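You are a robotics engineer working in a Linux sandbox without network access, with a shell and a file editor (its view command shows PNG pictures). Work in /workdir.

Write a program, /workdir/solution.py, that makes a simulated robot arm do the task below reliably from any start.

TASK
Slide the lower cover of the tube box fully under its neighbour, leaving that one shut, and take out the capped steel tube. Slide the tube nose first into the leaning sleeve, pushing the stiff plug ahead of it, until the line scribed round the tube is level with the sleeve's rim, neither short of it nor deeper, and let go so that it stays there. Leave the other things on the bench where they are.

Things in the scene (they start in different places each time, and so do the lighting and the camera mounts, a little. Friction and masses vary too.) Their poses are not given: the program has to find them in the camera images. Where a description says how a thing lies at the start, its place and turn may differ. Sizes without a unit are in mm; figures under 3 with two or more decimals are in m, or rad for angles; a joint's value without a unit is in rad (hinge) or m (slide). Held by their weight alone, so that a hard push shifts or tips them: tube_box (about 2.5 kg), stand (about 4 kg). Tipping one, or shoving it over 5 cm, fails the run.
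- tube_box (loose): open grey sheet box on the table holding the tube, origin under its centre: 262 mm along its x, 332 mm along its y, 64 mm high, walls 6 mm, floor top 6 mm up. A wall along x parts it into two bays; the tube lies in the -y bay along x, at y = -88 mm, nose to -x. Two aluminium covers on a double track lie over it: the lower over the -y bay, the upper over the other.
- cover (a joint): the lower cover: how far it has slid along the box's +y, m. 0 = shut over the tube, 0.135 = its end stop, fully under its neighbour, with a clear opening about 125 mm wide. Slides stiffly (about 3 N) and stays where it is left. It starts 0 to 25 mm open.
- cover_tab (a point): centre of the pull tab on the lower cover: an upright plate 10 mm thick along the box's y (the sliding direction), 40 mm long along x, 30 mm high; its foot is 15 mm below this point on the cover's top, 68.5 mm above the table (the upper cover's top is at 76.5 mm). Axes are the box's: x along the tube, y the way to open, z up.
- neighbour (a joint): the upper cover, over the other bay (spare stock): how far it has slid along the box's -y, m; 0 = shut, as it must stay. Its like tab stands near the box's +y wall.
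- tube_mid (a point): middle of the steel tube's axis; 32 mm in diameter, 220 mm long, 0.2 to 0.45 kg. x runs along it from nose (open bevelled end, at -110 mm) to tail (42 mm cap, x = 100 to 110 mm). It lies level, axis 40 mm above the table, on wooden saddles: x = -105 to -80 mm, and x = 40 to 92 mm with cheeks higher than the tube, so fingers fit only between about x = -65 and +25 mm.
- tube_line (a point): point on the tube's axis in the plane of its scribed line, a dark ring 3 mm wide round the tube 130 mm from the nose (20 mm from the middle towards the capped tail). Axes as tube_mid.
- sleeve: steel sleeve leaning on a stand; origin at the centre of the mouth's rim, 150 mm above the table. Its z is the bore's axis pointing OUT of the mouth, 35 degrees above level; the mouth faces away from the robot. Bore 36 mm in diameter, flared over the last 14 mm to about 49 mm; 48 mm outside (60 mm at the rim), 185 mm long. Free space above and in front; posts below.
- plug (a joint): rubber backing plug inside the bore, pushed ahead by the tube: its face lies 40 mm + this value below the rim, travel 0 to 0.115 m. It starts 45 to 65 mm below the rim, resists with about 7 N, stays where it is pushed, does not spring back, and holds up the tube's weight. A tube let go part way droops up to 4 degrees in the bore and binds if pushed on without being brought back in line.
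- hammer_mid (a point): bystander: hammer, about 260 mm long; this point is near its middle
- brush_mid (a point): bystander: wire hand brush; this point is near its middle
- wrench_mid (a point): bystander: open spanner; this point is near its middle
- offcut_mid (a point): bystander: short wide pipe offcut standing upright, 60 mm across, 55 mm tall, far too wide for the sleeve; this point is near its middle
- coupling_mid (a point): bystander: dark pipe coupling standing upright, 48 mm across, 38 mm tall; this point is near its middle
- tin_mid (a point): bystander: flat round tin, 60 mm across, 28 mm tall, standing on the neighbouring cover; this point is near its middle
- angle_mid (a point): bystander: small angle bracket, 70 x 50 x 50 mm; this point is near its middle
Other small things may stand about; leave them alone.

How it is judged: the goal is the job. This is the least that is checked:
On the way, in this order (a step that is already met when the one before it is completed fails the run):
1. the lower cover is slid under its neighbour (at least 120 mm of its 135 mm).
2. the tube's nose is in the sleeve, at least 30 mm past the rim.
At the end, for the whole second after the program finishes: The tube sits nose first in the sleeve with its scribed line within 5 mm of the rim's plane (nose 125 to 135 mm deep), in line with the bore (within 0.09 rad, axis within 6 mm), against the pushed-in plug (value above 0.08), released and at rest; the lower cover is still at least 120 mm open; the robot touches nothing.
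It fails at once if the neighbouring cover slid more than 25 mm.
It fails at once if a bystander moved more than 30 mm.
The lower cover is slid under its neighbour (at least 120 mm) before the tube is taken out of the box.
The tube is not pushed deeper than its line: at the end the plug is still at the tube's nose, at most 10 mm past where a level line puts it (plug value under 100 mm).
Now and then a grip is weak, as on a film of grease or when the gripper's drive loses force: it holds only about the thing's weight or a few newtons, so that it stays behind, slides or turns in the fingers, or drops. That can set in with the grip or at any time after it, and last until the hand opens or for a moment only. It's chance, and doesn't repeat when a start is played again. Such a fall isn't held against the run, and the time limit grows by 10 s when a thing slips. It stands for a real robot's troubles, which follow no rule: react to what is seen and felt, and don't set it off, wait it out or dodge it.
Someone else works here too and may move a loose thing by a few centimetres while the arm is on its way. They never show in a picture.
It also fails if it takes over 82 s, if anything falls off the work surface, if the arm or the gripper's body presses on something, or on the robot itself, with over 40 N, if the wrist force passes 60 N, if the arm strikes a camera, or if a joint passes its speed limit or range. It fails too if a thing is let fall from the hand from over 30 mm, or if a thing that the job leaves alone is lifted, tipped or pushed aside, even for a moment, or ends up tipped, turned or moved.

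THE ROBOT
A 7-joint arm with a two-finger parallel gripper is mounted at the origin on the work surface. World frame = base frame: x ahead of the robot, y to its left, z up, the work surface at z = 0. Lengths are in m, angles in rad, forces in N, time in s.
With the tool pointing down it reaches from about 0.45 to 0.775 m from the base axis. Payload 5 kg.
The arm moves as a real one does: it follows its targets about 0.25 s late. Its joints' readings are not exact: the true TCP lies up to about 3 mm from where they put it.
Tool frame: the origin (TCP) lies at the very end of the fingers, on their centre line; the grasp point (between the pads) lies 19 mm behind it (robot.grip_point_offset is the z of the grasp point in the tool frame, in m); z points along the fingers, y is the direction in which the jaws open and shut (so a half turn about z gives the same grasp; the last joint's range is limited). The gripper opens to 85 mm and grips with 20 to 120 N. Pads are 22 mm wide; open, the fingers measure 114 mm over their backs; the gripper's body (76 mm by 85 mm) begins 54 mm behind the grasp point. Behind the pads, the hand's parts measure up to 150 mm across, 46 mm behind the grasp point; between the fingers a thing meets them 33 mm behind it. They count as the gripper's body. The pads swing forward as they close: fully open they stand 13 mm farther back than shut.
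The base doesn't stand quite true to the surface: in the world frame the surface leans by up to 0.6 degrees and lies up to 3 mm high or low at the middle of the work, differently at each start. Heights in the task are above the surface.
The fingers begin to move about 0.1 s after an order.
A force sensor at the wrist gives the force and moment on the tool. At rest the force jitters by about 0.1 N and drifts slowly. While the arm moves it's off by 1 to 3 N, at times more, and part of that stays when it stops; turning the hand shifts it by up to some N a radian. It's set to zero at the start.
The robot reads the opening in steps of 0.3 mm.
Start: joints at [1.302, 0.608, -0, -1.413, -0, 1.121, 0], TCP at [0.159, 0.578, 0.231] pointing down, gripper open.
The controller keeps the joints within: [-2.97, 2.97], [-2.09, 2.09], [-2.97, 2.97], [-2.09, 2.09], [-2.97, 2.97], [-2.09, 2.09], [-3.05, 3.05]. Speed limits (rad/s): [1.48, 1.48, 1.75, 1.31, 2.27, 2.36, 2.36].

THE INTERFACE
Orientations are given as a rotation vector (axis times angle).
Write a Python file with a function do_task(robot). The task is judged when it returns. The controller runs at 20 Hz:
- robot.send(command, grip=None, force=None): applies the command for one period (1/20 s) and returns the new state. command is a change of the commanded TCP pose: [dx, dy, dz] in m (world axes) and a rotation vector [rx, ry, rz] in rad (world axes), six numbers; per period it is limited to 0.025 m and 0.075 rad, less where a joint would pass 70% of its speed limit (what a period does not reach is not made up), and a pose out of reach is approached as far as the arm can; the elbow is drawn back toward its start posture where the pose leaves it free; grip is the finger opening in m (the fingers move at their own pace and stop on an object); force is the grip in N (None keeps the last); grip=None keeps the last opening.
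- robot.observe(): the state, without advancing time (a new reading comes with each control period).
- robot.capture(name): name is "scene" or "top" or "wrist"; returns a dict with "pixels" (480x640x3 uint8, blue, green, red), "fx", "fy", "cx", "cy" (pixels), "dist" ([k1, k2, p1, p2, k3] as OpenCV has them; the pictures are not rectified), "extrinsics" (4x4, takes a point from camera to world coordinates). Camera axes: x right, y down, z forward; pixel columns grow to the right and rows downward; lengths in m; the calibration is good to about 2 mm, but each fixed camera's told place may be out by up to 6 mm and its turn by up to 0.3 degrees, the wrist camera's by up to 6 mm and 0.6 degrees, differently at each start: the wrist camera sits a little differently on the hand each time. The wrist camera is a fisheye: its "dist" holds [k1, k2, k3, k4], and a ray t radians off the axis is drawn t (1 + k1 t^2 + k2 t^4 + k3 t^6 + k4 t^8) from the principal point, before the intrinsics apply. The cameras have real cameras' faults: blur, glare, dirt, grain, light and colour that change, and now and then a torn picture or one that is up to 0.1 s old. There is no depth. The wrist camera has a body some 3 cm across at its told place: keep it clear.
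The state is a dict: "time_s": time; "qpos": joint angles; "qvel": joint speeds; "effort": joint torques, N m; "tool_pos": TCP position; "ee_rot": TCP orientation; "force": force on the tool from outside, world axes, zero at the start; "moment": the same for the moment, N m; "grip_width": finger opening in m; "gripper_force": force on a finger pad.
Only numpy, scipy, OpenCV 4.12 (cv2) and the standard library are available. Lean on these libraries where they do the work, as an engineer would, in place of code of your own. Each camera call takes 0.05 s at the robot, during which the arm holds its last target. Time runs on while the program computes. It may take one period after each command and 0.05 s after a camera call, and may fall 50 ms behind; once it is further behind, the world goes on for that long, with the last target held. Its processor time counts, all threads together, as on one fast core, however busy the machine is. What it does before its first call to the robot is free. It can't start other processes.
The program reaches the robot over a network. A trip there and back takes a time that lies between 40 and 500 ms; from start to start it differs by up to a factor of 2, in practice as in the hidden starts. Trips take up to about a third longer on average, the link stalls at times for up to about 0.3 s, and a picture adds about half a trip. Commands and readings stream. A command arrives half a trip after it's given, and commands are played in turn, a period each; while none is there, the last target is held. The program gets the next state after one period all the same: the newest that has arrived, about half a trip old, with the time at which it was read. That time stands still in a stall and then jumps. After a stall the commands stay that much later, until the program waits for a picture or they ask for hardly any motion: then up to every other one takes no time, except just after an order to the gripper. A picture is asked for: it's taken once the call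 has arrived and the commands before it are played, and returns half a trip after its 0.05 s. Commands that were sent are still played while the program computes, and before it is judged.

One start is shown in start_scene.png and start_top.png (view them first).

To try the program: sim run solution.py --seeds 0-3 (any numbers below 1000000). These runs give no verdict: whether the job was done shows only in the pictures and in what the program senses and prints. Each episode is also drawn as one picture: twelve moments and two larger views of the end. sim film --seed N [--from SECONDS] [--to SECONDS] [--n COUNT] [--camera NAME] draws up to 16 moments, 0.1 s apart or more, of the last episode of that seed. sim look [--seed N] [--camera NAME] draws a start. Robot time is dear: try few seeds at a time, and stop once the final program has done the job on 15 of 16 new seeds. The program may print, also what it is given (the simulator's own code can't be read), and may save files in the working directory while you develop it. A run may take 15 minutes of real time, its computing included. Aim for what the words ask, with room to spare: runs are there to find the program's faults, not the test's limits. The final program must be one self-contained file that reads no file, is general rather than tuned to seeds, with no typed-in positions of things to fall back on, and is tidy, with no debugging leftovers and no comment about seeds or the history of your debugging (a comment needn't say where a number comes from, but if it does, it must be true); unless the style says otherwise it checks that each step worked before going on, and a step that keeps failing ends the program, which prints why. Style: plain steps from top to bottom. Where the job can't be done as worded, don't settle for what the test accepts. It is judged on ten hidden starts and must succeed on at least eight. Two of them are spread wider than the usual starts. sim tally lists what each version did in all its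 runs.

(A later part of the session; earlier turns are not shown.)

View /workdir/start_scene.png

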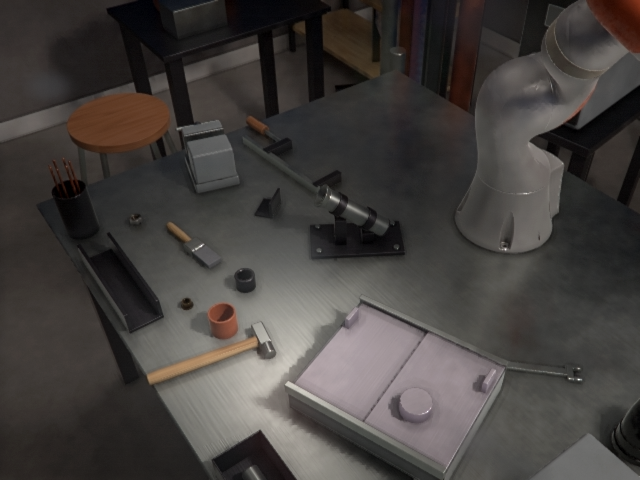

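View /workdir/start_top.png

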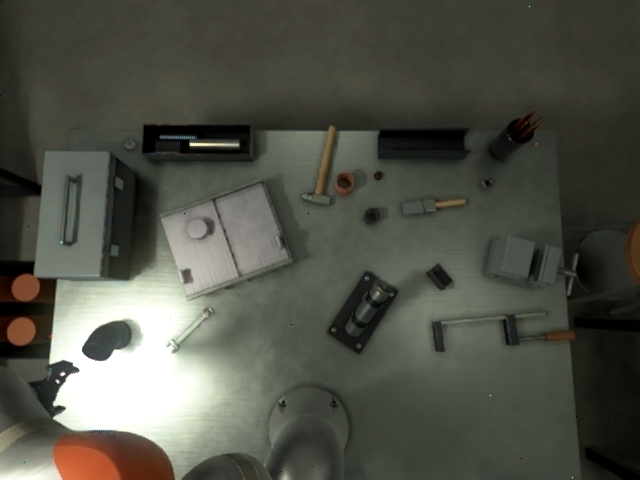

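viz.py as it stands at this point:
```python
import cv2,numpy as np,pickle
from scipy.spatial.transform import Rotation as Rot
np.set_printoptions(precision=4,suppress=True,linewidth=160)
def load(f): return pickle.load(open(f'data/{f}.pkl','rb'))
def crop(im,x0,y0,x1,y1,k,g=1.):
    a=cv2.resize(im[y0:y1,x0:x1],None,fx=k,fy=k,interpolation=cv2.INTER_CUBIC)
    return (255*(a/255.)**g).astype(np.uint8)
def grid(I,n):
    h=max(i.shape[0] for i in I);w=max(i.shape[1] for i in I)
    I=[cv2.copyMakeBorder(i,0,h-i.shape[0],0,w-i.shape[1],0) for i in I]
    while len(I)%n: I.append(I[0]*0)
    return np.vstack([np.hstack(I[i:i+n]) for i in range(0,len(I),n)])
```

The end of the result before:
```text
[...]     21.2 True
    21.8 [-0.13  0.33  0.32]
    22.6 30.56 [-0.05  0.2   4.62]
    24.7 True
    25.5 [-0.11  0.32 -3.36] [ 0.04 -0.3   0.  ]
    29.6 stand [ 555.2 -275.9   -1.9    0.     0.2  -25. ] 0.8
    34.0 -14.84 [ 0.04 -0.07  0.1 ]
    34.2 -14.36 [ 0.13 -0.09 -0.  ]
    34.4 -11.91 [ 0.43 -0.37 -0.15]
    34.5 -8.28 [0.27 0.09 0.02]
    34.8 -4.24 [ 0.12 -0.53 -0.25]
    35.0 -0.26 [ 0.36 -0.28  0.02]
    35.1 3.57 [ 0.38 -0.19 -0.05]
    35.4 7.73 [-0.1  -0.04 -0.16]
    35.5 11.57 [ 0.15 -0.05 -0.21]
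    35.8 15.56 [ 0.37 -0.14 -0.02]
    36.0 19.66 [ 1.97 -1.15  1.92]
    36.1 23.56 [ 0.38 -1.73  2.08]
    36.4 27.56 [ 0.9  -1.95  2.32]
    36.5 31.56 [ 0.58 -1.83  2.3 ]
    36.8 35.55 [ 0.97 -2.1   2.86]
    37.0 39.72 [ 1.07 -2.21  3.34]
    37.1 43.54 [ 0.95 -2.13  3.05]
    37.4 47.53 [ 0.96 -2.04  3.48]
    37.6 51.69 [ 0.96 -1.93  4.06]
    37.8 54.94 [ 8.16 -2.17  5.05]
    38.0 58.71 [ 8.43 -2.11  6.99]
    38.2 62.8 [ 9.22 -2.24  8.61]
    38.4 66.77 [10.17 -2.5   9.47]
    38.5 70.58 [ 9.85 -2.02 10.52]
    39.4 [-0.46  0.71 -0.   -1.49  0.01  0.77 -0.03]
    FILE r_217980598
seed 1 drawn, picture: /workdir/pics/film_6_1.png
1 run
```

```bash
cd /workdir; python3 -c "
from viz import *
a,l=load('r_217980598');cv2.imwrite('m.png',grid([c['pixels'] for c in a[4:]],3))"
```

View /workdir/m.png

View /workdir/pics/film_6_1.png

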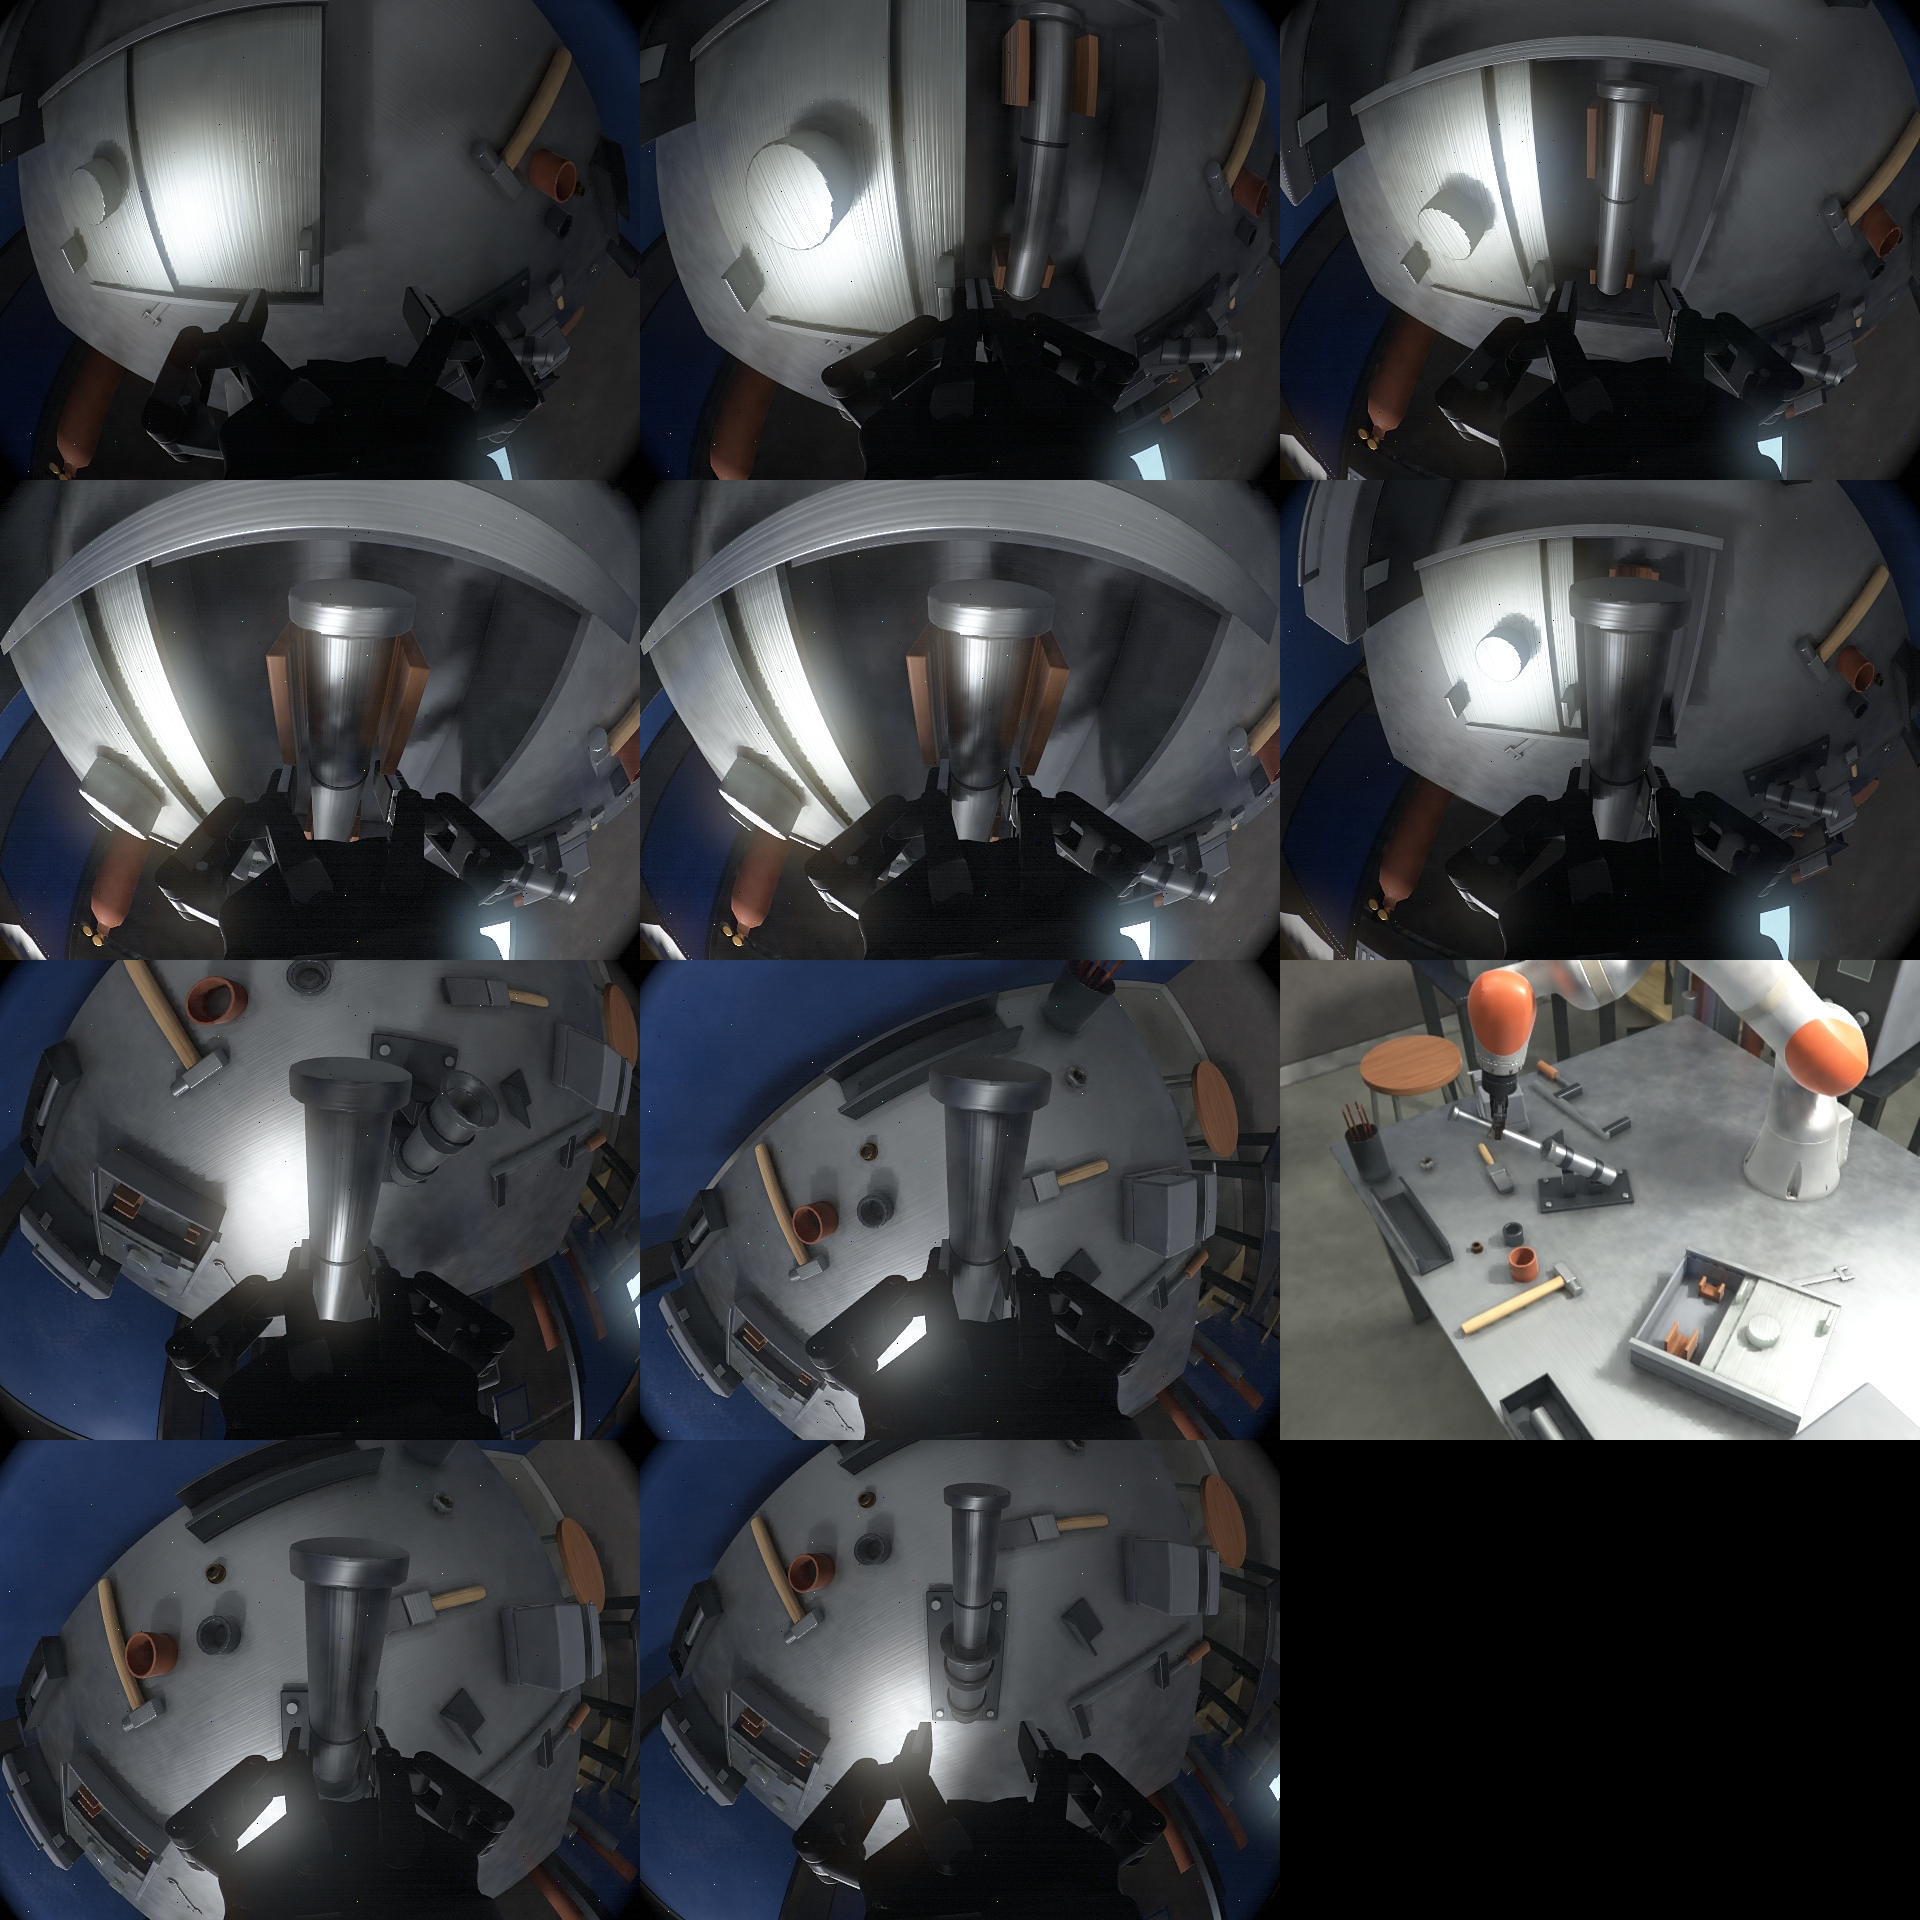

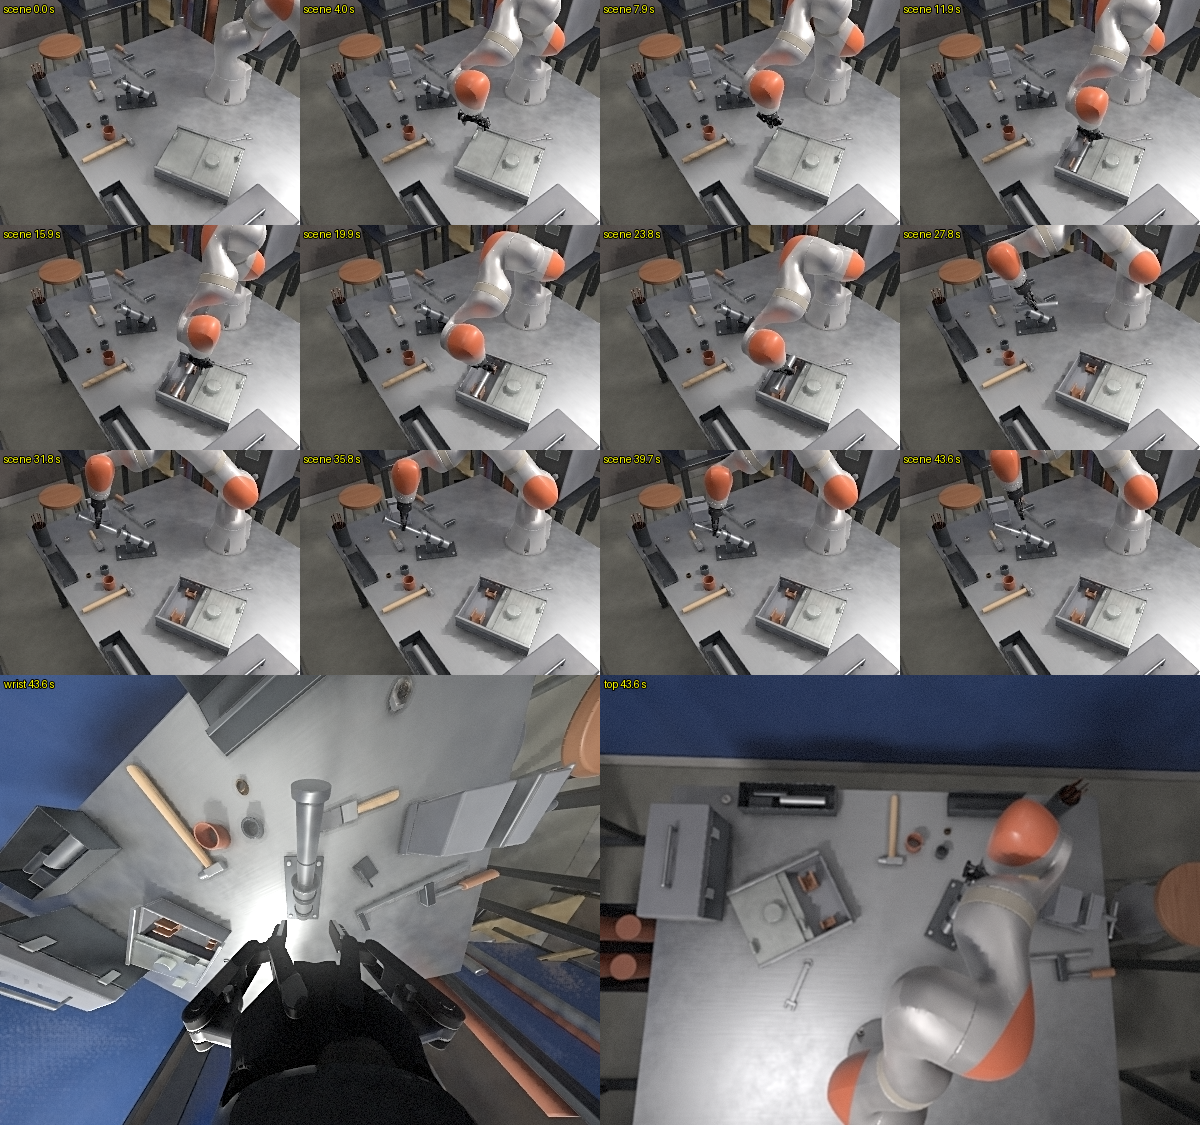

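```bash
cd /workdir; cat > dv2.py <<'E'
from viz import *
def draw(view,edges,k=4,box=None,g=.6,pad=25):
    uv=view.project(edges[:,:3]);w=view.visible(edges)
    if box is None:
        q=uv[w>0] if (w>0).any() else np.array([[0,0],[640,480]]);box=(max(int(q[:,0].min())-pad,0),max(int(q[:,1].min())-pad,0),min(int(q[:,0].max())+pad,640),min(int(q[:,1].max())+pad,480))
    if k>20: k=k/max(box[2]-box[0],box[3]-box[1])
    im=crop(view.shot['pixels'],*box,k,g)
    for p,ww,s in zip(uv,w,edges[:,6]):
        if ww>0: cv2.circle(im,tuple((((p-box[:2]+.5)*k-.5)*8).astype(int).tolist()),12,(0,0,255) if s==0 else (0,200,0),-1,cv2.LINE_AA,3)
    return im
E
cat > t8.py <<'E'
from dv2 import *
exec(open('part1.py').read()+open('part2.py').read())
a,l=load('r_217980598');tool=lambda st:frame(st['tool_pos'],st['ee_rot'])
M0=inv(tool(a[2]['state']))@a[2]['extrinsics'];M,q=calibrate([a[2],a[3]],M0,85.3)
def V(i):
    H=a[i]['extrinsics']@inv(M0);v=View(a[i],H@M,finger_balls(H,a[i]['state']['grip_width']/MM));v.H=H;return v
f=lambda v:np.r_[v[:3,3]/MM,rotvec_of(v)/DEG].round(2)
box,sl,q=see_box(V(6),shift(480,316)@turn('z',.49),np.arange(100,142,2));o=[]
for i in (6,7,8):
    v=V(i);T,q=refine([v],tube_edges,box@TUBE_IN_BOX,(5,2,2,.01,1,1));print(i,f(inv(box@TUBE_IN_BOX)@T),q);o.append(draw(v,seen_at(T,tube_edges,v),900))
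for i in (8,9,10,11,13):
    v=V(i);T0=v.H@inv(hand_at(np.eye(4),25,0,15));T,q=refine([v],tube_edges,T0,(5,1,3,.01,3,.5));print(i,f(inv(T0)@T),q)
    if i in(9,11):o.append(draw(v,seen_at(T,tube_edges,v),900))
v=V(10);v.balls=np.vstack([v.balls,rod(v.H@inv(hand_at(np.eye(4),25,0,15)),(-110,0,0),(100,0,0),23)])
S0,q=relocate([v],stand_edges,shift(555,-276)@turn('z',-25*DEG));print(f(S0),q)
v=V(14);v.balls=np.vstack([v.balls,rod(S0@SLEEVE,(5,0,0),(130,0,-5),18)])
S,q=relocate([v],stand_edges,S0);print(f(inv(S0@SLEEVE)@S@SLEEVE),q);E=seen_at(S,stand_edges,v);E[:,7]=v.visible(E)
v=V(14);v.balls=np.vstack([v.balls,rod(S@SLEEVE,(-28,0,0),(-180,0,0),29)])
T,q=refine([v],tube_edges,S@SLEEVE@shift(29)@turn('y',3*DEG),(5,2,3,.01,2,1));print(f(inv(S@SLEEVE)@T),q)
o.append(draw(V(14),np.vstack([E,seen_at(T,tube_edges,v)]),900))
cv2.imwrite('m.png',np.hstack([cv2.copyMakeBorder(i,0,901-i.shape[0],0,0,0) for i in o[:2]+o[3:]]))
E
python3 t8.py
```

View /workdir/m.png

```text
6 [-1.21 -0.3  -1.41 -0.   -0.85 -0.12] 0.6434992523939267
7 [-1.28 -0.34 -0.21  0.    0.56  0.06] 0.6701615569455782
8 [-1.38  0.02 -0.1   0.    0.69 -0.04] 0.6277110258681602
8 [-1.56  0.08 -0.14 -0.    0.98 -0.21] 0.6451174255214681
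9 [-1.03 -0.01 -3.02 -0.    0.51 -0.04] 0.6323859559521859
10 [-1.13 -0.02 -3.09 -0.    0.62 -0.11] 0.640010489475644
11 [-1.1   0.05 -2.75 -0.    0.9  -0.12] 0.6340899170473694
13 [-1.1   0.04 -2.85 -0.    1.75 -0.07] 0.6954012258836765
[ 555.31 -275.64   -1.9    -0.      0.22  -24.68] 0.7955604626576307
[-0.35 -0.87  0.89 -0.46  0.16 -0.42] 0.8462609717410652
[29.31  0.2  -8.39 -0.    2.47 -0.08] 0.6719336310192128
```

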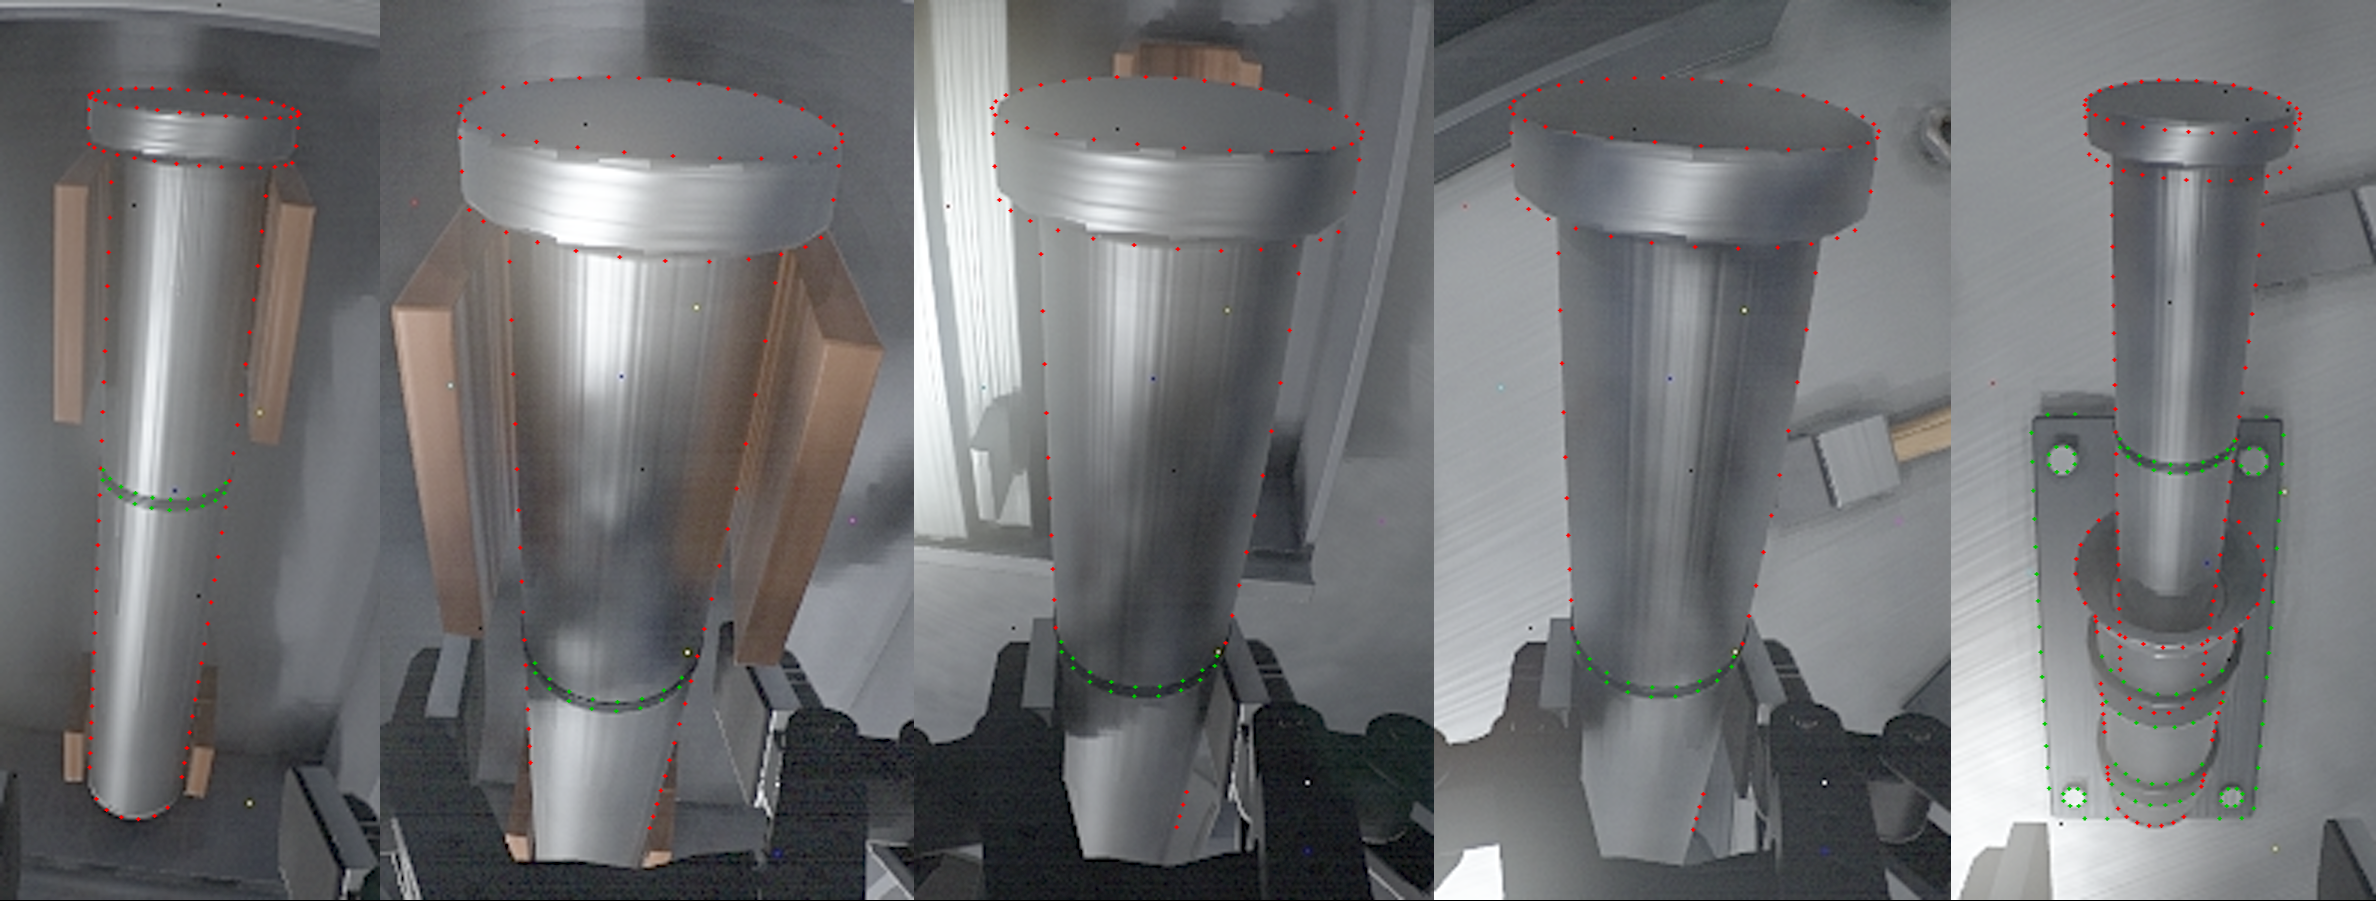

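```bash
cd /workdir; cat >> t8.py <<'E'
def tm(eye,g):
    r,R=16+g[0],21+g[1]
    return np.vstack([flanks(eye, -105, 95, r, 25), flanks(eye, 101, 109, R, 2),
                      ring(eye, 18.5-g[4], r+g[5], 24, -1), ring(eye, 21.5+g[4], r+g[5], 24, 1),
                      ring(eye, 100+g[2], R, 32, 0, -1), ring(eye, 110+g[3], R, 32, 0, 1), ring(eye, -110+g[6], 15, 16, 0, -1)])
vs=[V(i) for i in (5,6,7)][1:]
B=box@TUBE_IN_BOX
x,q=fit(vs,lambda x,v:seen_at(B@nudge(x),lambda e:tm(e,x[6:]),v),(5,2,2,.01,.3,1,1,1,1,1,.5,.3,2),(3,2,1.5,1,1,1,1));print(x,q)
g=x[6:]
for i in (9,10,11,13):
    v=V(i);T0=v.H@inv(hand_at(np.eye(4),25,0,15));T,q=refine([v],lambda e:tm(e,g),T0,(5,1,3,.01,3,.5));print(i,f(inv(T0)@T),q)
v=V(14);v.balls=np.vstack([v.balls,rod(S@SLEEVE,(-28,0,0),(-180,0,0),29)])
for d in (27,30,33):
  T,q=refine([v],lambda e:tm(e,g),S@SLEEVE@shift(d,0,-4)@turn('y',3*DEG),(5,2,3,.01,2,1));print(f(inv(S@SLEEVE)@T),q)
cv2.imwrite('m.png',np.hstack([draw(vs[1],seen_at(B@nudge(x),lambda e:tm(e,g),vs[1]),6,(270,80,430,240)),draw(v,seen_at(T,lambda e:tm(e,g),v),6,(260,30,420,190))]))
E
python3 t8.py | tail -8
```

View /workdir/m.png

```text
[-0.7575 -0.3457 -0.304   0.     -0.2114  0.0101 -0.0403 -0.2003  0.7588 -0.4872  0.2336  0.0818  2.2247] 0.7007114201103037
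9 [-0.48 -0.   -2.82  0.    0.28  0.01] 0.6870695487534129
10 [-0.54  0.02 -2.83  0.    0.35 -0.08] 0.711283983480622
11 [-0.63  0.01 -2.72  0.    0.49 -0.04] 0.7029120673823287
13 [-0.55  0.02 -2.68  0.    1.55 -0.01] 0.7560840588160217
[29.76  0.16 -8.77  0.    1.57  0.08] 0.6781870506801612
[30.05  0.27 -6.66 -0.    4.97 -0.05] 0.8210631977125763
[30.07  0.27 -6.65 -0.    4.97 -0.05] 0.8213059769592044
```

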